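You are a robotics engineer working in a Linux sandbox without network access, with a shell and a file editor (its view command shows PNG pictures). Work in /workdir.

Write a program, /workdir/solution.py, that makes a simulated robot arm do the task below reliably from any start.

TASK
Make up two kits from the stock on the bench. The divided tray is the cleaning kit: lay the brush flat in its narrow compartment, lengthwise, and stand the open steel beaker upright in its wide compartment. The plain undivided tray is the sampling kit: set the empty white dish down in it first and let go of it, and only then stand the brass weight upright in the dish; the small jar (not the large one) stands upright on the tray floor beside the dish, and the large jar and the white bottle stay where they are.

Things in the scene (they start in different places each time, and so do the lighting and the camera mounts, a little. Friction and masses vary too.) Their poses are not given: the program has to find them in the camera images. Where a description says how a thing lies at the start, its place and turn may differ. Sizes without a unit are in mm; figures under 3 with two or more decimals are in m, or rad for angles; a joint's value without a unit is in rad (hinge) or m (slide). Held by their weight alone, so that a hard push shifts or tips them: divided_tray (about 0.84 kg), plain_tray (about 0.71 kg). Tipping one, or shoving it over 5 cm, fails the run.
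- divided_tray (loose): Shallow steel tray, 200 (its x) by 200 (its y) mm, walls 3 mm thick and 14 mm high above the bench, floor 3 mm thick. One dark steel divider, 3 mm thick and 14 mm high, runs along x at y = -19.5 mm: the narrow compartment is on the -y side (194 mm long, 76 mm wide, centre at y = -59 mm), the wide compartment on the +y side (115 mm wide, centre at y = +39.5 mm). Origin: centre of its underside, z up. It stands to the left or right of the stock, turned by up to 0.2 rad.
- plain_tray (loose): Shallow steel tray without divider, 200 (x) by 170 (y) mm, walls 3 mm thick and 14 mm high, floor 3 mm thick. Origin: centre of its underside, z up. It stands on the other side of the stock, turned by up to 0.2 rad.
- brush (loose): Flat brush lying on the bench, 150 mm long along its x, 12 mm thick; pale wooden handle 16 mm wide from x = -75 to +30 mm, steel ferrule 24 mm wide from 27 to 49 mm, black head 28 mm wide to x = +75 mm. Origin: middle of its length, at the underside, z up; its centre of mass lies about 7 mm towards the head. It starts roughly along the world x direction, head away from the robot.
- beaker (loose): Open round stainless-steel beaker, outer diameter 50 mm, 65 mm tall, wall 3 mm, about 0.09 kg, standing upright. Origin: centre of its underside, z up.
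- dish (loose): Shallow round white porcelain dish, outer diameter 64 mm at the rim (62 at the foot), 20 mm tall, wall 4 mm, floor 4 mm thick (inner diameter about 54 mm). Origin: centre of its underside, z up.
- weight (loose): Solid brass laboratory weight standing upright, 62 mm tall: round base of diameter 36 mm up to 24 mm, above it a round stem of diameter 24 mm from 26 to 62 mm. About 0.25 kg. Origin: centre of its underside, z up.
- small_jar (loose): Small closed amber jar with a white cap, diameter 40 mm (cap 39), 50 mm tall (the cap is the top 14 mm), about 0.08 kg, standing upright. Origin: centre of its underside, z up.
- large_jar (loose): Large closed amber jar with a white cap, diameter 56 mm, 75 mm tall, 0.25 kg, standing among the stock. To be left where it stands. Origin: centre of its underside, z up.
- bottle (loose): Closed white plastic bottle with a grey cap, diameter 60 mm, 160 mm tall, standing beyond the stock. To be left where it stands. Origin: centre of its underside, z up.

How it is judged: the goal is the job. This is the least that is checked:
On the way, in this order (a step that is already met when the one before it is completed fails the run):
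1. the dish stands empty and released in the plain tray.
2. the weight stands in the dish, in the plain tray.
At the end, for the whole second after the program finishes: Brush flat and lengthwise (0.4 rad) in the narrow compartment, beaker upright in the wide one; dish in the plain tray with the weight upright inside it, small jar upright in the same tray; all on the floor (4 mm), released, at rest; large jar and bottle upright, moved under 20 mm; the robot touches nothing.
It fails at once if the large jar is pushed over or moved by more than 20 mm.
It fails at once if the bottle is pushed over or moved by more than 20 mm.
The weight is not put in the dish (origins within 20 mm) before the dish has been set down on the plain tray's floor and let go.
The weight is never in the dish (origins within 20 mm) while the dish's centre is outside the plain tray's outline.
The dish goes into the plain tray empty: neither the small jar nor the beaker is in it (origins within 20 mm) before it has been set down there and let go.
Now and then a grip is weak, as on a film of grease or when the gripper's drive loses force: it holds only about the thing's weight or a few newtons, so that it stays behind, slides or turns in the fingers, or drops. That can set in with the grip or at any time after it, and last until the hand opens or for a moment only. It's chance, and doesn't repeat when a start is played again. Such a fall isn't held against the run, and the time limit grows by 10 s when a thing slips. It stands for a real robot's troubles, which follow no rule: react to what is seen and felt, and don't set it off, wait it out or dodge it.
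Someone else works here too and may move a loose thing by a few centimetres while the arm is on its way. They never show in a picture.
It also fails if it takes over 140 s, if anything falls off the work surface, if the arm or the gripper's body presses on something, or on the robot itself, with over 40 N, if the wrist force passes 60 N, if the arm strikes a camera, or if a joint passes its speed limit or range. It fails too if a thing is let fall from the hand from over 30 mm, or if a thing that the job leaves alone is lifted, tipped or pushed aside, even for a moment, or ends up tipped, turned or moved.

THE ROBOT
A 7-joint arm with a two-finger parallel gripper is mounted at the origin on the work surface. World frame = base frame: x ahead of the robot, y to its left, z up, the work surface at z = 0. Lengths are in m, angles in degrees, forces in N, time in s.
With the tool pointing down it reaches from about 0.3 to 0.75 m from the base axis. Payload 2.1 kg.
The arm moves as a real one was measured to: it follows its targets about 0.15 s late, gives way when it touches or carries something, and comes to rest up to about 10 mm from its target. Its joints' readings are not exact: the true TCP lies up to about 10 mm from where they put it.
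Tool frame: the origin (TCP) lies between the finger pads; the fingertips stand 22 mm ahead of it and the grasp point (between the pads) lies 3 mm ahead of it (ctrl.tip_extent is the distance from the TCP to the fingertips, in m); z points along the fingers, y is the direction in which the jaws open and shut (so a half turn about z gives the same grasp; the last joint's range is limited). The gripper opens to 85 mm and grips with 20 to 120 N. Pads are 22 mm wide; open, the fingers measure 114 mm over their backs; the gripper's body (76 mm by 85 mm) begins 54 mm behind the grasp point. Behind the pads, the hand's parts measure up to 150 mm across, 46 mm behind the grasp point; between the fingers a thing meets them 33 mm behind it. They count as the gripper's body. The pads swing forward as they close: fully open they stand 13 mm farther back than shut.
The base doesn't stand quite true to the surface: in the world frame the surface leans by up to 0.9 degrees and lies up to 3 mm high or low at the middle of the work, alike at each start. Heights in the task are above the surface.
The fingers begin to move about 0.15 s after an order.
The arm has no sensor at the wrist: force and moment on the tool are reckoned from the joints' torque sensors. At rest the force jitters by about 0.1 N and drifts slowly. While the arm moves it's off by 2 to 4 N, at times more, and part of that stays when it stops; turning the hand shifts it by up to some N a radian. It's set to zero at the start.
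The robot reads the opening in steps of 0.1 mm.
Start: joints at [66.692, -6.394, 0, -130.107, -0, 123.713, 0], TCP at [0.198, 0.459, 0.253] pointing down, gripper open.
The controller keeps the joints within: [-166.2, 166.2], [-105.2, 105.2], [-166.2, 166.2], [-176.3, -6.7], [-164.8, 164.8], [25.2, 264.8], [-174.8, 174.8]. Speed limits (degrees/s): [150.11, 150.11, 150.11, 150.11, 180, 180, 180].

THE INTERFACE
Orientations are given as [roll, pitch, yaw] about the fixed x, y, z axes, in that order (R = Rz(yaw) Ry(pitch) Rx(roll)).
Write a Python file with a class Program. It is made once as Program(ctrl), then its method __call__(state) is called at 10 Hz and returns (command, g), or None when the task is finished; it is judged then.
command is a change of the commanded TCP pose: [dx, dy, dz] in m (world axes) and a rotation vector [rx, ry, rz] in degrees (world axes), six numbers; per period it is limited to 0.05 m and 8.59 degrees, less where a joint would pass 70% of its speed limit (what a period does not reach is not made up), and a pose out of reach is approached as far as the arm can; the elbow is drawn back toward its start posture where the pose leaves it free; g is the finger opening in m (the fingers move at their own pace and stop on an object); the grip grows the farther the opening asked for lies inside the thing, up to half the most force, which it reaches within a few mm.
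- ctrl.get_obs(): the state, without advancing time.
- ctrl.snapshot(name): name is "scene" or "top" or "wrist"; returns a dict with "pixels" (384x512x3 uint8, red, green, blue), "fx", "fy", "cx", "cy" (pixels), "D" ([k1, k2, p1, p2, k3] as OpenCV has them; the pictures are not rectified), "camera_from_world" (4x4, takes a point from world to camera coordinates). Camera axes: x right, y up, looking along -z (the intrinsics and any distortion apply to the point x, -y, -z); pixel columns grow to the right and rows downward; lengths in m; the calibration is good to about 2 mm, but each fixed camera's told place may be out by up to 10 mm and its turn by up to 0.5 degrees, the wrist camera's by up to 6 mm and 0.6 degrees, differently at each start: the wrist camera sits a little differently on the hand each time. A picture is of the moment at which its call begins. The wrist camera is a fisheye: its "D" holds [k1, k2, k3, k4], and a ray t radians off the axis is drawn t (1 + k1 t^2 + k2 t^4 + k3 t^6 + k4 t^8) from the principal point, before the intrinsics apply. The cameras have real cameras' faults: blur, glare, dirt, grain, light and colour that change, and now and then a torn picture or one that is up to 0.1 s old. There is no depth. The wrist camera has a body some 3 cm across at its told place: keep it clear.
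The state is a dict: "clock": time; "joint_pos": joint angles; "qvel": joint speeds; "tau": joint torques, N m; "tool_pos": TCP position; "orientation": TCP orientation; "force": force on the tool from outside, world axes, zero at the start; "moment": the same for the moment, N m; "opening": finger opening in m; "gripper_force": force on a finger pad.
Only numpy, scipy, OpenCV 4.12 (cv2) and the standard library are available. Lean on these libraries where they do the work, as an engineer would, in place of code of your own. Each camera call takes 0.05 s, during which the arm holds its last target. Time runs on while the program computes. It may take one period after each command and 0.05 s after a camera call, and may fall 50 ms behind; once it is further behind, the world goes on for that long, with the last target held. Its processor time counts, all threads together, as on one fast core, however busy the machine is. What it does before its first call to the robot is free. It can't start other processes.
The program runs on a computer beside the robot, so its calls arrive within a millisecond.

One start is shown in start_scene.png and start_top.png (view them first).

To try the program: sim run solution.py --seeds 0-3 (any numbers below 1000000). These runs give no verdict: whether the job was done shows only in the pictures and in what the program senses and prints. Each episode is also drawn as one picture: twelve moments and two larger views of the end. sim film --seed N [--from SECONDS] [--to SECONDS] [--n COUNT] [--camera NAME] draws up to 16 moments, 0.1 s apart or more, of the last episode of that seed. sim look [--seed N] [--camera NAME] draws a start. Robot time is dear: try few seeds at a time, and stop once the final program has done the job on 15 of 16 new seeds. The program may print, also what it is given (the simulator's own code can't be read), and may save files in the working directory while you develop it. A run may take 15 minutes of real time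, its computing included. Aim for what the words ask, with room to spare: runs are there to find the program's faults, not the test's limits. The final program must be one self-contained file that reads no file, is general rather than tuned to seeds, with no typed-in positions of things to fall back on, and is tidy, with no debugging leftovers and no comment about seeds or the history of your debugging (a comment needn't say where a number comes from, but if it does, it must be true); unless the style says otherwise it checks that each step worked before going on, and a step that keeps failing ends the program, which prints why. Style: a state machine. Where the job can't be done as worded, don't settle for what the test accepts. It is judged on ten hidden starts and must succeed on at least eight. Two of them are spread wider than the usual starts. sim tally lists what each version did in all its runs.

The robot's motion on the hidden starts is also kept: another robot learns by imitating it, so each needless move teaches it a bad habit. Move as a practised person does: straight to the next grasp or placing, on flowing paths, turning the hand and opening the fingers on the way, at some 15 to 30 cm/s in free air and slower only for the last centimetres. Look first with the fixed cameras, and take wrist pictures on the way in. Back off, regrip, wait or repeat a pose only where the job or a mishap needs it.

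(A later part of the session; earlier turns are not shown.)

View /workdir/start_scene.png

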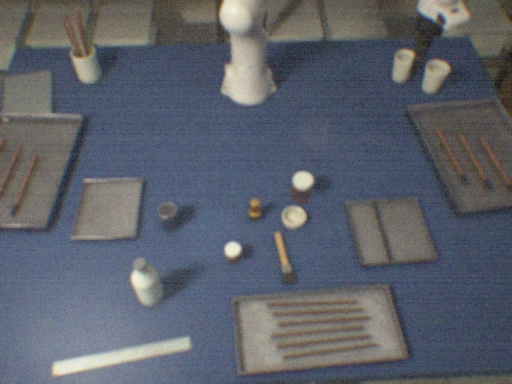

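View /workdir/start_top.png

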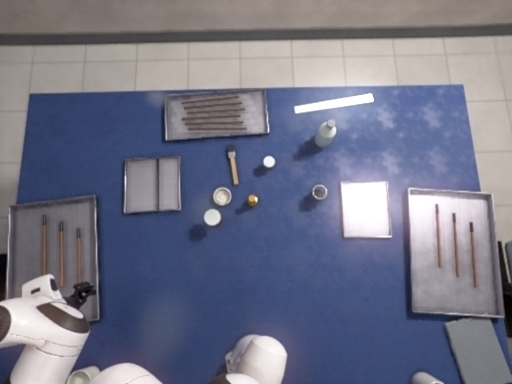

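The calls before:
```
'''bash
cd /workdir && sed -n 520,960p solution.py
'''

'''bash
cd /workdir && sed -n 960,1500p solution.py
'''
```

```text

# ---------------------------------------------------------------- the map

class Thing:
    def __init__(self, name, pos, yaw):
        self.name = name
        self.surveyed = pos
        self.sightings = deque(maxlen=5)
        self.put(pos, yaw)

    def put(self, pos, yaw, tilt=0.0, sure=False):
        """Set the pose from something other than the wrist camera."""
        self.pos, self.yaw, self.tilt = pos, yaw, tilt
        self.seen_at, self.seen_close = -math.inf, sure
        self.sightings.clear()
        if sure:
            self.sightings.append(np.append(pos, yaw))

    def sight(self, match, now):
        """Take the median of the last sightings, which outvotes a torn or late picture."""
        self.sightings.append(np.append(match.pos, self.yaw + wrap(match.yaw - self.yaw)))
        self.seen_at = now
        if len(self.sightings) != 2 or norm(match.pos - self.pos) < 0.012:
            poses = np.array(self.sightings)
            x, y, _, self.yaw = np.median(poses[-3:], 0) if len(poses) > 2 else poses[-1]
            self.pos = np.array([x, y, np.median(poses[:, 2])])

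    def steady(self):
        """Whether the last two sightings agree."""
        return len(self.sightings) > 1 and norm(self.sightings[-1][:2] - self.sightings[-2][:2]) < 0.005

    def rotation(self):
        return rot(self.yaw, self.tilt)

    def local(self, points):
        return (points - self.pos) @ self.rotation()

    def world(self, points):
        return np.asarray(points) @ self.rotation().T + self.pos

    def top(self):
        return self.world(POINTS[self.name])[:, 2].max()

    def solids(self):
        solids = SOLIDS[self.name]
        if self.tilt:
            half, radius = HEIGHT[self.name] / 2, TOPPLES[self.name][0]
            solids = np.array([(half, 0, half, radius, 0, radius)])
        centres = solids[:, :2] @ rot(self.yaw)[:2, :2].T + self.pos[:2]
        return np.column_stack([centres, solids[:, 2:5], solids[:, 5] + self.pos[2], np.full(len(solids), self.yaw)])


class Bench(dict):
    """The things by name, and the ways to find them in a picture."""

    def __init__(self, found, clutter):
        super().__init__({name: Thing(name, m.pos, m.yaw) for name, m in found.items()})
        self.clutter, self.held = clutter, None

    def standing(self, *skip):
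        return [t for t in self.values() if t.name not in skip and t.name != self.held]

    def solids(self, *skip):
        return np.vstack([self.clutter] + [t.solids() for t in self.standing(*skip)])

    def on_tray(self, pos, margin=0.0):
        return any(np.all(abs(self[n].local(pos)[:2]) < POINTS[n].max(0)[:2] + margin) for n in TRAYS)

    def floor(self, pos):
        """The point on the bench or tray floor under `pos`."""
        marks = [t.pos for t in self.standing() if t.name in TRAYS or t.surveyed is not None]
        level = np.average([p[2] for p in marks], weights=[1 / (norm(p[:2] - pos[:2]) ** 2 + 0.003) for p in marks])
        return np.append(pos[:2], level + FLOOR["plain_tray"] * self.on_tray(pos))

    def at_home(self, name):
        thing, home = self[name], self[JOBS[name].home]
        x, y, _ = home.local(thing.pos)
        if thing.tilt:
            return False
        if name == "weight":
            return math.hypot(x, y) < 0.014
        if name == "brush":
            ends = home.local(thing.world(POINTS[name]))
            return (abs(ends[:, 0]).max() < 0.099 and abs(ends[:, 1] + 0.059).max() < 0.040
                    and abs(math.sin(thing.yaw - home.yaw)) < 0.25)
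        if name == "small_jar" and norm(thing.pos[:2] - self["dish"].pos[:2]) < 0.045:
            return False
        room = POINTS[name][:, 0].max() - 0.002
        low, high = (-0.018, 0.097) if name == "beaker" else (-0.082, 0.082)
        return abs(x) < 0.097 - room and low + room < y < high - room

    def is_other(self, name, match):
        """Whether a match of a round thing lies where another is known to stand."""
        return name in ROUND_EDGES and any(
            norm(match.pos[:2] - t.pos[:2]) < 0.025 for t in self.standing(name)
            if t.name in ROUND_EDGES and not ("dish" in (name, t.name) and self.on_tray(t.pos)))

    def find_upright(self, view, name, pos, yaws, reach, on_tray):
        if on_tray and name in ("dish", "beaker"):
            rough = view.match_edges(name, pos, reach)
        else:
            step = 0.005 if name in TRAYS or len(yaws) > 5 else 0.003
            rough = view.match(name, pos, yaws, reach, step, backdrop=TRAY_SHADE if on_tray else BENCH_SHADE)
            if len(yaws) > 5:
                return self.find_upright(view, name, rough.pos, rough.yaw + np.linspace(-0.14, 0.14, 5), 0.015, on_tray)
            if rough.score < 0.35:
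                return rough._replace(score=0.0)
        fit = view.fit(name, rough.pos, rough.yaw, 0.006 if self[name].sightings else 0.011)
        fit = view.fit(name, fit.pos, fit.yaw, 0.004)
        wrong = abs(fit.pos[2] - pos[2]) > 0.022 or self.is_other(name, fit)
        return fit._replace(score=0.0) if wrong else fit

    def find_lying(self, view, name, pos, yaws, reach, step):
        pos = self.floor(pos) + TOPPLES[name][0] * UP
        matches = []
        for on_tray in {self.on_tray(pos, margin) for margin in (-reach - 0.04, reach + 0.04)}:
            matches.append(view.match(name, pos, yaws, reach, step, LYING, TRAY_SHADE if on_tray else BENCH_SHADE))
        return max(matches, key=lambda m: m.score)

    def track(self, view, thing, now):
        """Look for a thing where it should be, and failing that a few centimetres around."""
        name = thing.name
        shown = view.shows(thing.world(OUTLINE[name])).mean()
        if shown < 0.25 or view.eye[2] < thing.top() + 0.06:
            return
        if thing.tilt:
            match = self.find_lying(view, name, thing.pos, thing.yaw + np.linspace(-0.2, 0.2, 5), 0.024, 0.002)
            if match.score > 0.45:
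                thing.sight(match, now)
            return
        last = thing.sightings[-1] if thing.sightings else np.append(thing.pos, thing.yaw)
        fit = view.fit(name, np.append(last[:2], thing.pos[2]), last[3], 0.005)
        on_tray = name not in TRAYS and self.on_tray(thing.pos)
        if fit.score < 0.65 and (shown > 0.5 or name in TRAYS):
            yaws = thing.yaw + np.array([0, -0.1, 0.1, -0.2, 0.2] if name in FLAT_EDGES else [0])
            other = self.find_upright(view, name, thing.pos, yaws, 0.051, on_tray)
            if other.score > max(fit.score + 0.05, 0.62 if on_tray else 0.5):
                fit = other
        if fit.score < 0.55:
            # White things fade into a glaring tray: it is enough that nothing speaks against them.
            if not (on_tray and thing.seen_close and name in ("dish", "small_jar")
                    and fit.score + 0.7 * fit.bleached > 0.65):
                return
            fit = fit._replace(pos=thing.pos)
        distant = norm(fit.pos[:2] - view.eye[:2]) > 0.16
        if not (distant and thing.seen_close and (on_tray or norm(fit.pos[:2] - thing.pos[:2]) < 0.018)):
            thing.seen_close = not distant
            thing.sight(fit, now)
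            self.share_drift()

    def share_drift(self):
        """Things seen only by the fixed cameras share the offset found for the others."""
        untouched = [t for t in self.values() if t.surveyed is not None]
        offsets = [t.pos - t.surveyed for t in untouched if t.steady() and norm(t.pos - t.surveyed) < 0.03]
        for thing in untouched:
            if offsets and not thing.sightings:
                thing.pos = thing.surveyed + np.median(offsets, 0)

    def hide_others(self, view, name):
        view.hide([t.world(POINTS[t.name]) for t in self.standing(name, "dish", *TRAYS)])

    def recover(self, view, thing, now, lying_too):
        """Look for a lost thing all around its last place."""
        name, pos = thing.name, self.floor(thing.pos)
        self.hide_others(view, name)
        all_round = thing.yaw + np.arange(24) * np.pi / 12
        best = self.find_upright(view, name, pos, all_round[[0, 1, -1]] if name == "brush" else [0], 0.045,
                                 self.on_tray(pos))
        if best.score < 0.56:
            best = max((self.find_upright(view, name, pos, all_round if name == "brush" else [0], 0.13, on_tray)
                        for on_tray in {self.on_tray(pos, -0.1), self.on_tray(pos, 0.1)}), key=lambda m: m.score)
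        if best.score < 0.56:
            if not (lying_too and name in TOPPLES):
                return
            best = self.find_lying(view, name, pos, all_round, 0.16, 0.004)
            best = self.find_lying(view, name, best.pos, best.yaw + np.linspace(-0.2, 0.2, 5), 0.012, 0.002)
            if best.score < 0.55:
                return
        thing.put(best.pos, best.yaw, best.tilt)
        thing.sight(best, now)

    def recover_from_afar(self, views, thing):
        """Move a lost thing's place to where the fixed cameras see the most like it."""
        name, best = thing.name, Match(-1.0, thing.pos, 0.0)
        for view in views:
            self.hide_others(view, name)
        for tilt in (0.0, LYING) if name in TOPPLES else (0.0,):
            yaws = np.arange(16) * np.pi / 8 if tilt or name == "brush" else [0]
            for first, second in itertools.permutations(views):
                a = first.match(name, np.array([0.52, 0, 0.02 * bool(tilt)]), yaws, (0.27, 0.55), 0.005, tilt)
                b = second.match(name, a.pos, [a.yaw], 0.025, 0.005, tilt)
                best = max(best, a._replace(score=a.score + b.score), key=lambda m: m.score)
        thing.put(self.floor(best.pos), thing.yaw)


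def clearance(poses, points, solids):
    """For each hand pose, the gap between the hand's points and the nearest solid."""
    world = np.stack([points @ hand_rot(pose).T + pose[:3] for pose in poses]).astype(np.float32)
    low, high = world.min((0, 1)) - 0.03, world.max((0, 1)) + 0.03
    gaps = np.full(world.shape[:2], 0.03, np.float32)
    for x, y, half_x, half_y, radius, top, yaw in solids.tolist():
        c, s, size = math.cos(yaw), math.sin(yaw), math.hypot(half_x, half_y) + radius
        if top > low[2] and low[0] - size < x < high[0] + size and low[1] - size < y < high[1] + size:
            dx, dy = world[..., 0] - x, world[..., 1] - y
            u, v = np.maximum(abs(dx * c + dy * s) - half_x, 0), np.maximum(abs(dy * c - dx * s) - half_y, 0)
            gaps = np.minimum(gaps, np.maximum(np.sqrt(u * u + v * v) - radius, world[..., 2] - top))
    return gaps.min(1)


# ---------------------------------------------------------------- motion

METRIC = np.array([1, 1, 1, 0.22, 0.45])  # a turn counts as so many metres per radian
SPEED, ACCELERATION, BRAKING, CREEP = 0.30, 0.7, 0.3, 0.03


class Path:
    """Up, across and down again with rounded corners, followed at a speed that suits it."""

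    def __init__(self, start, goal, leave, mouth, height, bow=0.0, creep=0.002):
        """It runs straight up to height `leave`, and straight down from above height `mouth`."""
        self.goal = goal
        top, over = start.copy(), goal.copy()
        top[2], over[2] = max(height, start[2]), height
        via = (top + over) / 2
        via[:2] += bow * np.array([top[1] - over[1], over[0] - top[0]]) / (norm(over[:2] - top[:2]) + 1e-6)
        half = norm((via - top) * METRIC) + 1e-9
        ends = min(0.10, 0.7 * half) / half
        rise, fall = top.copy(), over.copy()
        rise[2] = np.clip(max(leave, top[2] - 0.07), start[2], top[2])
        fall[2] = min(max(mouth + 0.012, height - 0.06), height)
        out, back = top + ends * (via - top), over + ends * (via - over)
        u = np.linspace(0, 1, 25)[:, None]
        corners = [(1 - u) ** 2 * a + 2 * u * (1 - u) * b + u ** 2 * c
                   for a, b, c in ((rise, top, out), (out, via, back), (back, over, fall))]
        poses = np.vstack([start, *corners, goal])
        along = np.append(0, np.cumsum(norm(np.diff(poses, axis=0) * METRIC) + 1e-9))
        self.length, self.across = along[-1], along[[1, -2]]
        self.gate = self.length - max(0.0, min(mouth, fall[2]) - goal[2])
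        self.s = np.linspace(0, self.length, int(self.length / 0.003) + 3)
        self.poses = np.column_stack([np.interp(self.s, along, column) for column in poses.T])
        self.creep = creep
        self.done, self.shift = 0.0, np.zeros(5)
        self.limits = None

    def speed_limits(self):
        step = self.s[1]
        bend = norm(np.gradient(np.gradient(self.poses[:, :3], step, axis=0), step, axis=0))
        limits = np.clip(np.sqrt(ACCELERATION / (bend + 1e-6)), 0.06, SPEED)
        left = np.maximum(self.length - self.s - self.creep, 0)
        limits = np.minimum(limits, np.sqrt(CREEP ** 2 + 2 * BRAKING * left))
        return np.sqrt(np.minimum.accumulate((limits ** 2 + 2 * ACCELERATION * self.s)[::-1])[::-1]
                       - 2 * ACCELERATION * self.s)

    def at(self, s):
        pose = np.array([np.interp(s, self.s, column) for column in self.poses.T])
        return pose + np.interp(s, self.across + (-1e-6, 0), (0, 1)) * self.shift

    def ahead(self, spacing=0.02):
        stops = np.linspace(self.done, self.length, int((self.length - self.done) / spacing) + 2)
        return np.array([self.at(s) for s in stops])

    def steer(self, goal):
        """Ease the path's end towards a corrected goal."""
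        change = 0.7 * (goal - self.goal - self.shift)
        self.shift = self.shift + change * min(1, 0.012 / (norm(change * METRIC) + 1e-9))

    def advance(self, speed, gate_open):
        """Go on by one period, stopping at the gate unless it is open. Returns the new speed."""
        if self.limits is None:
            self.limits = self.speed_limits()
        end = self.length if gate_open else max(self.gate, self.done)
        speed = min(speed + ACCELERATION * DT, np.interp(self.done + 0.7 * speed * DT, self.s, self.limits),
                    math.sqrt(2 * ACCELERATION * (end - self.done) + (ACCELERATION * DT / 2) ** 2)
                    - (0 if gate_open else ACCELERATION * DT / 2))
        self.done = min(end, self.done + max(speed, 0) * DT)
        return max(speed, 0)

    def entered(self):
        return self.done > self.gate + 1e-4

    def finished(self):
        return self.done >= self.length - 1e-6


class Arm:
    """Makes the arm follow a reference pose by cancelling its drag, friction and sag."""

    LINKS = [(0, 0.333, 0), (0, 0, -1), (0, 0.316, 1), (0.0825, 0, 1), (-0.0825, 0.384, -1), (0, 0, 1), (0.088, 0, 1)]
    FLANGE_TO_TCP = 0.2584
    RANGE = np.radians([(-166, -105, -166, -176, -164, 25, -174), (166, 105, 166, -7, 164, 264, 174)])
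    # A joint and tool impedance model, fitted to logged free moves.
    STIFFNESS = (24, 107, 36, 6, 62, 40, 6.4), (303, 10.7)
    DAMPING = (10.6, 17.5, 13.3, 3.4, 3.2, 3.7, 1.0), (13.7, 1.8)
    FRICTION = np.array([0.3, 2.3, 1.2, 0.6, 1.75, 1.65, 0.3])
    LAG = 0.15

    def __init__(self, state):
        self.read(state)
        self.ref = np.append(self.pos, (math.atan2(self.R[1, 0], self.R[0, 0]), 0))
        self.sent_pos, self.sent_R = self.pos, self.R
        self.history = deque([(self.now, self.ref)], maxlen=8)
        self.trim, self.error, self.velocity = np.zeros(6), np.zeros(6), np.zeros(6)

    def read(self, state):
        self.now, self.pos, self.joints = state["clock"], np.array(state["tool_pos"]), np.radians(state["joint_pos"])
        self.R = Rotation.from_euler("xyz", state["orientation"], degrees=True).as_matrix()
        self.force, self.opening, self.squeeze = np.array(state["force"]), state["opening"], state["gripper_force"]

    def sense(self, state):
        self.read(state)
        times, poses = zip(*self.history)
        past = self.now - self.LAG + np.array([-0.075, -0.025, 0.025, 0.075])
        due = np.array([np.interp(past, times, column).mean() for column in np.array(poses).T])
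        self.error = np.append(due[:3] - self.pos, Rotation.from_matrix(hand_rot(due) @ self.R.T).as_rotvec())

    def kinematics(self, joints):
        """The TCP's position, its rotation and the Jacobian."""
        R, origins, axes = np.eye(3), [np.zeros(3)], []
        for (a, d, twist), q in zip(self.LINKS, joints):
            flip = 1 - abs(twist)
            twisted = R @ np.array([[1, 0, 0], [0, flip, -twist], [0, twist, flip]])
            origins.append(origins[-1] + a * R[:, 0] + d * twisted[:, 2])
            R = twisted @ rot(q)
            axes.append(R[:, 2])
        tcp = origins[-1] + self.FLANGE_TO_TCP * R[:, 2]
        return tcp, R, np.hstack([np.cross(axes, tcp - origins[1:]), axes]).T

    def can_reach(self, goal):
        """Whether a straight move to the pose keeps the joints inside their range, the elbow bent."""
        joints = self.joints
        for share in np.minimum(np.arange(1, 14) / 10, 1):
            pose = self.ref + share * (goal - self.ref)
            tcp, R, J = self.kinematics(joints)
            error = np.append(pose[:3] - tcp, Rotation.from_matrix(hand_rot(pose) @ R.T).as_rotvec())
            joints = joints + J.T @ np.linalg.solve(J @ J.T + 1e-3 * np.eye(6), error)
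        inside = np.all((self.RANGE[0] + 0.2 < joints) & (joints < self.RANGE[1] - 0.2))
        return inside and joints[3] < -0.7 and norm(error) < 0.005

    def command(self, ref, now, learn):
        """The command for this period. `learn` says along which axes the trim may adapt."""
        velocity = np.append(ref[:3] - self.ref[:3],
                             Rotation.from_matrix(hand_rot(ref) @ hand_rot(self.ref).T).as_rotvec()) / DT
        J = self.kinematics(self.joints)[2]
        K, D = (np.diag(joint) + J.T * np.repeat(tool, 3) @ J for joint, tool in (self.STIFFNESS, self.DAMPING))
        mobility = np.array([1, 1, 0.3, 1, 1, 1, 1])
        to_joints = mobility[:, None] * np.linalg.pinv(J * mobility, 0.02)
        rubbing = self.FRICTION * np.tanh(to_joints @ velocity / 0.03)
        drag = J @ np.linalg.solve(K, D @ to_joints @ self.velocity + rubbing)
        lead = drag + (0.013 - self.LAG) * self.velocity

        error = self.error.copy()
        for part, fast in ((slice(0, 3), 0.04), (slice(3, 6), 0.3)):
            v = self.velocity[part]
            error[part] -= v * (v @ error[part]) / (v @ v + fast ** 2)
        limit = np.repeat((0.02, 0.08), 3)
        self.trim = np.clip(self.trim + 0.25 * learn * error, -limit, limit)

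        offset = lead + self.trim
        step = ref[:3] + offset[:3] - self.sent_pos
        turn = Rotation.from_matrix(Rotation.from_rotvec(offset[3:]).as_matrix() @ hand_rot(ref) @ self.sent_R.T)
        turn = turn.as_rotvec()
        step, turn = step * min(1, 0.045 / (norm(step) + 1e-9)), turn * min(1, 0.145 / (norm(turn) + 1e-9))
        self.sent_pos, self.sent_R = self.sent_pos + step, Rotation.from_rotvec(turn).as_matrix() @ self.sent_R
        self.history.extend([(now, self.ref), (now + DT, ref)])
        self.ref, self.velocity = ref, velocity
        return np.append(step, np.degrees(turn))


# ---------------------------------------------------------------- the job

class GiveUp(Exception):
    pass


class Program:
    """Each state is a method, called once a period; go() switches to another."""

    def __init__(self, ctrl):
        self.ctrl = ctrl
        self.state, self.ticks = self.survey, 0
        self.arm = self.bench = self.mount_error = self.camera = None
        self.tries, self.misses, self.placed = Counter(), Counter(), set()
        self.name = None  # the thing being dealt with
        self.hold = None  # its origin and rotation in the tool frame, while it is held
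        self.slides = deque(maxlen=2)
        self.grasp = self.place = None
        self.path = self.hand = self.least_gap = None
        self.leave = -math.inf  # the next path goes straight up to this height first
        self.ref, self.learn, self.fingers = None, None, FULL_OPEN
        self.speed, self.waited = 0.0, 0
        self.pictured_at, self.checked_at = -math.inf, dict.fromkeys(PARTS, -math.inf)
        self.forces, self.openings = deque(maxlen=6), deque(maxlen=1)

    def __call__(self, state):
        if self.arm is None:
            self.arm = Arm(state)
        arm = self.arm
        arm.sense(state)
        self.ref, self.learn = arm.ref, np.ones(6)
        try:
            # A state that hands over without moving the arm lets the next one act at once.
            while self.state is not None:
                self.ticks += 1
                self.state()
                if self.ticks > 0 or self.ref is not arm.ref:
                    break
        except GiveUp as reason:
            print("Stopped:", reason)
            return None
        if self.state is None:
            return None
        self.forces.append(arm.force[2])
        self.openings.append(arm.opening)
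        return arm.command(self.ref, self.ctrl.get_obs()["clock"], self.learn), self.fingers

    def go(self, state):
        self.state, self.ticks = state, 0

    def count_try(self, what):
        self.tries[what] += 1
        if self.tries[what] > MAX_TRIES:
            raise GiveUp(f"could not {what} in {MAX_TRIES} tries")

    @property
    def thing(self):
        return self.bench[self.name]

    @property
    def width(self):
        return self.grasp.width

    # ------------------------------------------------------------ sensing

    def wrist_view(self):
        """A wrist picture with the hand masked out; None if one was taken a moment ago."""
        arm = self.arm
        if arm.now - self.pictured_at < 0.2:
            return None
        self.pictured_at = arm.now
        view = View([self.ctrl.snapshot("wrist")], arm.R @ self.mount_error)
        view.hide([p @ arm.R.T + arm.pos for p in hand_shadow(min(arm.opening, FULL_OPEN))])
```

```text
        view.hide([p @ arm.R.T + arm.pos for p in hand_shadow(min(arm.opening, FULL_OPEN))])
        return view

    def look(self, view, wanted=None):
        """Update the wanted thing, and one more: those near the path in turn."""
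        arm, bench = self.arm, self.bench
        if self.hold:
            view.hide([self.held_points(1.1 * p) @ arm.R.T + arm.pos for p, _ in PARTS[self.name]])
        if wanted:
            bench.track(view, bench[wanted], arm.now)
        route = self.path.ahead(0.05)[:, :2]
        others = [t for t in bench.standing(wanted) if view.shows(t.world(OUTLINE[t.name])).mean() > 0.7]
        if others:
            other = min(others, key=lambda t: max(self.checked_at[t.name], arm.now - 2)
                        + 4 * norm(route - t.pos[:2]).min())
            self.checked_at[other.name] = arm.now
            bench.track(view, other, arm.now)

    def watch_load(self, view):
        """Follow the held thing in the picture; True if it has slid in the fingers."""
        arm = self.arm
        origin, R = self.hold
        yaw = math.atan2(*(arm.R @ R)[1::-1, 0])
        best = view.fit(self.name, arm.pos + arm.R @ origin, yaw, 0.003)
        if 0 < best.score < 0.55:
            best = max((view.fit(self.name, arm.pos + arm.R @ (origin + drop * UP), yaw, 0.003)
                        for drop in np.arange(0.005, 0.031, 0.005)), key=lambda m: m.score)
        self.slides.append((best.pos - arm.pos) @ arm.R - origin if best.score > 0.62 else np.zeros(3))
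        if len(self.slides) < 2 or min(norm(self.slides)) < 0.004 or norm(self.slides[0] - self.slides[1]) > 0.005:
            return False
        self.hold = origin + self.slides[1] * (1, 0, 1), R
        self.slides.clear()
        return True

    def fresh(self, name, age=0.6):
        return self.bench[name].steady() and self.arm.now - self.bench[name].seen_at < age

    def pressed(self, threshold):
        """Whether the upward force on the hand has just risen by so much."""
        return self.arm.force[2] - np.median(list(self.forces)[:4]) > threshold

    def touched(self):
        return self.pressed(3.5) or self.arm.error[2] < -0.008

    def lost_grip(self):
        return self.arm.opening < self.width - 0.008

    # ------------------------------------------------------------ planning

    def held_points(self, points):
        """Points of the held thing in the tool frame."""
        origin, R = self.hold
        return points @ R.T + origin

    def loaded_hand(self, opening):
        load = FLAT_EDGES["brush"][::2, :3] * (1, 1, 0) if self.name == "brush" else POINTS[self.name][::2]
        return np.vstack([hand_points(opening, self.camera), self.held_points(load)])

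    def best_pose(self, poses, points, solids):
        """Of several hand poses the one with room around it and the least turning: (index, gap)."""
        poses, ref = np.array(poses), self.arm.ref
        gaps = clearance(poses, points, solids)
        twist = abs(poses[:, 3] - np.arctan2(poses[:, 1], poses[:, 0]))
        cost = (250 * np.maximum(0.016 - gaps, 0) + 1000 * np.maximum(0.005 - gaps, 0) + 100 * (twist > 2.7)
                + 0.35 * abs(poses[:, 3] - ref[3]) + 0.25 * twist ** 2 + 2 * norm(poses[:, :2] - ref[:2]))
        for i in np.argsort(cost)[:40]:
            if poses[i, 4] == 0 or self.arm.can_reach(poses[i]):
                return i, gaps[i]
        return cost.argmin(), -math.inf

    def grasp_pose(self, name, grasp):
        thing = self.bench[name]
        if thing.tilt:
            radius, along = TOPPLES[name]
            corner = fingertip(grasp.width) * math.cos(grasp.tilt) + 0.011 * abs(math.sin(grasp.tilt))
            pos = thing.world((0, 0, along)) + max(0.0, corner + 0.005 - radius) * UP
        else:
            pos = thing.world((grasp.along, 0, JOBS[name].height))
        deeper = min(0.003 * self.misses[name], 0.009)
        return np.append(pos - deeper * UP, (thing.yaw + grasp.turn, grasp.tilt))

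    def best_grasp(self, name):
        """A grasp for the thing, and the room it leaves around the hand.

        A lying thing is taken with the hand leaning towards its top, so that a quarter turn
        stands it up with the hand leaning the other way.
        """
        if self.bench[name].tilt:
            angles = [(k * np.pi, -lean) for k in (-3, -1, 1, 3) for lean in (0.6, 0.45, 0.8)]
            angles += [(k * np.pi, lean) for k in (-2, 0, 2) for lean in (0.8, 0.95)]
        else:
            angles = [(turn, 0.0) for turn in (HALF_TURNS if name == "brush" else ANY_TURN)]
        gaps = {}
        for grip in JOBS[name].grips:
            grasps = [Grasp(*angle, *grip) for angle in angles]
            i, gap = self.best_pose([self.grasp_pose(name, grasp) for grasp in grasps],
                                    hand_points(approach_opening(grip[1]), self.camera), self.bench.solids(name))
            gaps[grasps[i]] = gap
            if gap > ROOM:
                break
        return max(gaps.items(), key=lambda item: item[1])

    def place_pose(self, spot, turn):
        """The hand pose that stands the held thing on a spot of its home, or of the bench if it lay."""
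        home, tilt = self.bench[JOBS[self.name].home], 0.0
        if self.thing.tilt:
            axis = self.hold[1][:, 2]
            pos, tilt = spot, math.atan2(-axis[0], -axis[2])
        else:
            pos = home.world((*spot, FLOOR[home.name]))
        pose = np.append(pos, (turn + home.yaw * (self.name == "brush"), tilt))
        pose[:3] -= hand_rot(pose) @ self.hold[0]
        return pose

    def best_place(self):
        spots, turns = SPOTS[self.name], HALF_TURNS if self.name == "brush" else ANY_TURN
        if self.thing.tilt:
            grid = [np.array([x, y, 0]) for x in np.arange(0.36, 0.65, 0.07) for y in np.arange(-0.35, 0.36, 0.07)]
            free = [self.bench.floor(p) for p in grid if not self.bench.on_tray(p, 0.06)
                    and all(norm(p[:2] - t.pos[:2]) > 0.1 for t in self.bench.standing())]
            spots, turns = sorted(free, key=lambda p: norm(p - self.thing.pos))[:8], turns[::3]
        options = list(itertools.product(spots, turns))
        if not options:
            raise GiveUp(f"no free place to stand the {self.name} up")
        i, _ = self.best_pose([self.place_pose(*option) for option in options],
                              self.loaded_hand(release_opening(self.width)), self.place_solids())
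        return options[i]

    def place_solids(self):
        return self.bench.solids(*(["dish"] if self.name == "weight" and not self.thing.tilt else []))

    def plan(self, goal, mouth, lowest, hand, solids, creep=0.002):
        """Take the lowest, straightest path to the goal that keeps well off everything."""
        start = self.arm.ref
        ends = clearance([start, goal], hand, solids)
        distance = norm(goal[:2] - start[:2])
        bows = [bow for bow in (0, 0.06, -0.06, 0.12, -0.12, 0.2, -0.2) if abs(bow) <= 0.6 * distance]
        nearest = min(0.3, norm(start[:2]) - 0.01, norm(goal[:2]) - 0.01)
        best = None
        for lift, bow in sorted(itertools.product(np.arange(0, 0.2, 0.02), bows), key=lambda o: 3 * o[0] + abs(o[1])):
            path = Path(start, goal, self.leave, mouth, max(lowest, self.leave + 0.02) + lift, bow, creep)
            poses = path.ahead(0.025)
            needed = np.minimum(ends[0] + 0.25 * norm(poses[:, :2] - start[:2]),
                                ends[1] + 0.25 * norm(poses[:, :2] - goal[:2]))
            gaps = clearance(poses, hand, solids)
            spare = min((gaps - np.minimum(needed - 0.003, 0.024)).min(), norm(poses[:, :2]).min() - nearest)
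            if best is None or spare > best[0] + 0.002 or spare >= 0:
                best = spare, path, gaps.min()
            if spare >= 0:
                break
        _, self.path, gap = best
        self.hand, self.least_gap, self.leave, self.waited = hand, min(gap - 0.004, 0.006), -math.inf, 0

    def plan_reach(self):
        self.grasp, gap = self.best_grasp(self.name)
        if gap < -0.004:
            raise GiveUp(f"no room for the hand at the {self.name}")
        mouth = self.thing.top() + fingertip(approach_opening(self.width)) + 0.015
        hand = np.vstack([hand_points(opening, self.camera) for opening in {approach_opening(self.width), self.fingers}])
        self.plan(self.grasp_pose(self.name, self.grasp), mouth, max(mouth + 0.055, 0.12), hand,
                  self.bench.solids(self.name))

    def plan_carry(self):
        self.place = self.best_place()
        goal = self.place_pose(*self.place)
        lowest = goal[2] + (0.08 if self.thing.tilt else 0.045)
        self.plan(goal, goal[2] + 0.023, lowest, self.loaded_hand(self.width), self.place_solids(), creep=0.005)

    def blocked(self, solids):
        return clearance(self.path.ahead(0.03), self.hand, solids).min() < self.least_gap

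    # ------------------------------------------------------------ moving

    def follow(self, goal, ready=True, tolerance=0.005):
        """Move on along the path; enter its last stretch only when ready and on course."""
        path = self.path
        path.steer(goal)
        miss = goal - path.goal - path.shift
        on_course = norm(miss * METRIC) < 0.003 and norm(self.arm.error[:2]) < tolerance + 0.1 * (path.gate - path.done)
        self.speed = path.advance(self.speed, path.entered() or (ready and (on_course or self.waited > 8)))
        self.ref = path.at(path.done)
        self.waited = self.waited + 1 if self.speed < 0.01 or path.finished() else 0

    def rise(self, height):
        """Go straight up for one period; True once there."""
        left = max(height - self.arm.ref[2], 0)
        self.speed = min(self.speed + ACCELERATION * DT, 0.2, math.sqrt(2 * ACCELERATION * left))
        self.move_to_height(self.arm.ref[2] + min(self.speed * DT, left))
        return left < 0.002

    def move_to_height(self, z):
        self.ref = self.arm.ref.copy()
        self.ref[2] = z

    # ------------------------------------------------------------ states

    def survey(self):
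        """Find everything with the fixed cameras, and the wrist camera's place on the hand."""
        self.count_try("find everything on the bench")
        arm = self.arm
        top, scene, wrist = (View([self.ctrl.snapshot(name) for _ in range(3)]) for name in ("top", "scene", "wrist"))
        self.mount_error, quality = find_mount_error(wrist, arm.pos, arm.R)
        self.camera = (wrist.eye - arm.pos) @ arm.R + self.mount_error
        found, offset = find_trays(top, scene)
        found |= find_stock(top, scene, offset)
        if quality > 0.45 and min(m.score for m in found.values()) > 0.4:
            self.bench = Bench(found, find_clutter(top, found))
            self.go(self.choose)

    def choose(self):
        """Pick the next thing: the shortest tour, unless a neighbour has to go first."""
        bench = self.bench
        self.placed = set(filter(bench.at_home, self.placed))
        left = [name for name in JOBS if name not in self.placed]
        if not left:
            return self.go(self.finish)
        tours = {}
        for order in itertools.permutations(left):
            if "dish" in order and "weight" in order[:order.index("dish")]:
                continue
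            homes = ["plain_tray" if name == "weight" else JOBS[name].home for name in order]
            starts = [self.arm.ref] + [bench[home].pos for home in homes]
            length = sum(norm(bench[name].pos[:2] - start[:2]) for name, start in zip(order, starts))
            tours[order[0]] = min(length, tours.get(order[0], math.inf))
        gaps = {}
        for name in sorted(tours, key=tours.get):
            gaps[name] = self.best_grasp(name)[1]
            if gaps[name] > ROOM:
                break
        self.name = max(gaps, key=gaps.get)
        self.go(self.reach)

    def reach(self):
        """Go to the thing, correcting the grasp from wrist pictures on the way in."""
        name = self.name
        if self.ticks == 1:
            self.count_try(f"pick up the {name}")
            self.plan_reach()
        path = self.path
        left = path.length - path.done
        if path.done > min(path.across[0] + 0.04, path.across[1]):
            self.fingers = approach_opening(self.width)
        view = self.wrist_view() if left > 0.012 else None
        if view:
            self.look(view, name)
        if path.entered():
            if self.pressed(5) and self.arm.pos[2] < path.at(path.length)[2] + 0.012:
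                return self.go(self.feel)
            moved = self.grasp_pose(name, self.grasp) - path.goal - path.shift
            if norm(moved[:2]) > 0.009 or self.pressed(8):
                self.leave, self.speed = path.at(path.gate)[2], 0.0
                return self.go(self.reach)
        elif view and self.blocked(self.bench.solids(name)):
            self.plan_reach()
        self.follow(self.grasp_pose(name, self.grasp), self.fresh(name))
        if self.path.finished():
            self.go(self.feel if name == "brush" else self.grip)
        elif self.waited > 12:
            self.go(self.search)

    def feel(self):
        """Creep down until the fingertips touch the bench, so that they close just above it."""
        arm = self.arm
        self.learn[2] = 0
        if self.touched():
            self.move_to_height(arm.pos[2] + 0.003)
            return self.go(self.grip)
        if self.ticks > 12:
            return self.go(self.grip)
        self.move_to_height(arm.ref[2] - CREEP * DT)

    def grip(self):
        """Close the fingers and check that they stop at the thing's width."""
        arm, thing = self.arm, self.thing
        self.fingers, self.speed = max(self.width - 0.014, 0), 0.0
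        if self.ticks > 2:
            self.learn[:] = 0
        if self.ticks < 5 or (abs(arm.opening - self.openings[-1]) > 0.0005 and arm.squeeze < 45 and self.ticks < 15):
            return
        thing.surveyed = None
        if not -0.007 < arm.opening - self.width < 0.003:
            self.misses[self.name] += self.lost_grip()
            return self.go(self.let_go)
        R = hand_rot(arm.ref)
        if self.name == "brush":
            thing.pos[2] = arm.pos[2] - fingertip(self.width) - 0.001  # as felt
        self.hold, self.bench.held = ((thing.pos - arm.pos) @ R * (1, 0, 1), R.T @ thing.rotation()), self.name
        self.slides.clear()
        self.leave = arm.ref[2] + (0.045 if thing.tilt else 0.014)
        self.go(self.carry)

    def carry(self):
        """Take the thing to its place, watching both the grip and the place."""
        arm, home = self.arm, None if self.thing.tilt else JOBS[self.name].home
        if self.lost_grip():
            return self.go(self.let_go)
        if self.ticks == 1:
            self.plan_carry()
        still_down = norm(arm.pos + arm.R @ self.hold[0] - self.thing.pos) < 0.008 and self.ticks < 5
        if still_down and arm.squeeze < WEAK_GRIP:
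            return self.go(self.regrip)
        view = self.wrist_view() if not self.path.entered() and self.ticks > 2 else None
        if view:
            slid = home and self.name != "brush" and self.watch_load(view)
            self.look(view, home)
            if slid or self.blocked(self.place_solids()):
                self.plan_carry()
        ready = not home or self.fresh(home, 1.5) or self.waited > 10
        self.follow(self.place_pose(*self.place), ready, 0.0045 if home == "dish" else 0.007)
        if self.path.length - self.path.done < 0.005 or (self.path.entered() and self.pressed(6)):
            self.go(self.set_down)

    def regrip(self):
        """The grip went weak before the thing was off the bench: open a little and close again."""
        if self.ticks == 1:
            print(f"The grip on the {self.name} is weak.")
            self.count_try(f"get a firm grip on the {self.name}")
            self.ref, self.hold, self.bench.held = self.path.at(0), None, None
        self.learn[:], self.fingers = 0, self.width + 0.008
        if self.arm.opening > self.width + 0.003 or self.ticks > 10:
            self.go(self.grip)

    def set_down(self):
        """Creep down until the thing is felt to stand."""
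        arm = self.arm
        if self.lost_grip():
            return self.go(self.let_go)
        self.learn[2] = 0
        above = arm.pos[2] - self.place_pose(*self.place)[2]
        if self.touched():
            self.move_to_height(arm.pos[2])
            if self.name == "weight" and not self.thing.tilt and above > 0.011:
                self.count_try("set the weight down inside the dish")
                self.leave, self.speed = arm.pos[2] + 0.03, 0.0
                return self.go(self.carry)
            return self.go(self.release)
        if above < -0.025:
            raise GiveUp(f"felt no floor under the {self.name}")
        self.move_to_height(arm.ref[2] - CREEP * DT)

    def release(self):
        """Open the fingers."""
        arm, thing = self.arm, self.thing
        self.learn[:], self.speed = 0, 0.0
        if self.ticks == 1:
            origin, R = self.hold
            yaw = math.atan2(*(hand_rot(arm.ref) @ R)[1::-1, 0]) if self.name == "brush" else 0.0
            thing.put(arm.pos + hand_rot(arm.ref) @ origin, yaw, sure=True)
            self.fingers, self.hold, self.bench.held = release_opening(self.width), None, None
        if arm.opening > self.width + 0.002 or self.ticks > 10:
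            self.leave = thing.top() + 0.027
            self.go(self.withdraw)

    def withdraw(self):
        """Start upwards, and go on once the thing is seen where it was set down."""
        view = self.wrist_view() if self.ticks > 1 else None
        if view:
            self.look(view, self.name)
        if self.fresh(self.name):
            return self.settle()
        if self.rise(self.leave + 0.04) and self.ticks > 14:
            self.go(self.search)

    def settle(self):
        """Count the thing as placed if it stands at home, and go on."""
        if self.bench.at_home(self.name):
            self.placed.add(self.name)
        self.go(self.choose)

    def let_go(self):
        """The hand is empty or has a bad hold on something still on the bench: open it."""
        arm, thing = self.arm, self.thing
        if self.ticks == 1:
            print(f"The {self.name} is not held.")
            if self.hold:
                thing.put(self.bench.floor(arm.pos), thing.yaw)
            self.hold, self.bench.held, self.fingers, self.speed = None, None, approach_opening(self.width), 0.0
            self.leave = thing.top() + 0.027
        if arm.opening > self.width + 0.002 or self.ticks > 10:
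            self.go(self.search)

    def search(self):
        """Look down on the thing's last place from higher up, then ask the fixed cameras."""
        arm, bench, thing = self.arm, self.bench, self.thing
        if self.ticks == 1:
            self.count_try(f"find the {self.name}")
            thing.put(thing.pos, thing.yaw)
            thing.surveyed = None
            xy = thing.pos[:2] * np.clip(norm(thing.pos[:2]), 0.35, 0.7) / norm(thing.pos[:2])
            lookout = np.array([*xy, 0.2, arm.ref[3], 0])
            self.plan(lookout, lookout[2], lookout[2], hand_points(FULL_OPEN, self.camera), bench.solids(self.name))
        self.follow(self.path.goal)
        view = self.wrist_view()
        if view and thing.sightings:
            bench.track(view, thing, arm.now)
        if view and arm.pos[2] > 0.07 and thing.seen_at < arm.now:
            bench.recover(view, thing, arm.now, lying_too=self.waited > 2)
        if thing.steady():
            self.settle()
        elif self.waited > 10:
            bench.recover_from_afar([View([self.ctrl.snapshot(name)]) for name in ("top", "scene")], thing)
            self.go(self.search)

    def finish(self):
        """Lift the hand clear, with a last look at the kit below."""
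        view = self.wrist_view()
        if view:
            self.look(view, self.name)
        if self.rise(self.leave + 0.04):
            self.go(None if all(map(self.bench.at_home, JOBS)) else self.choose)
```

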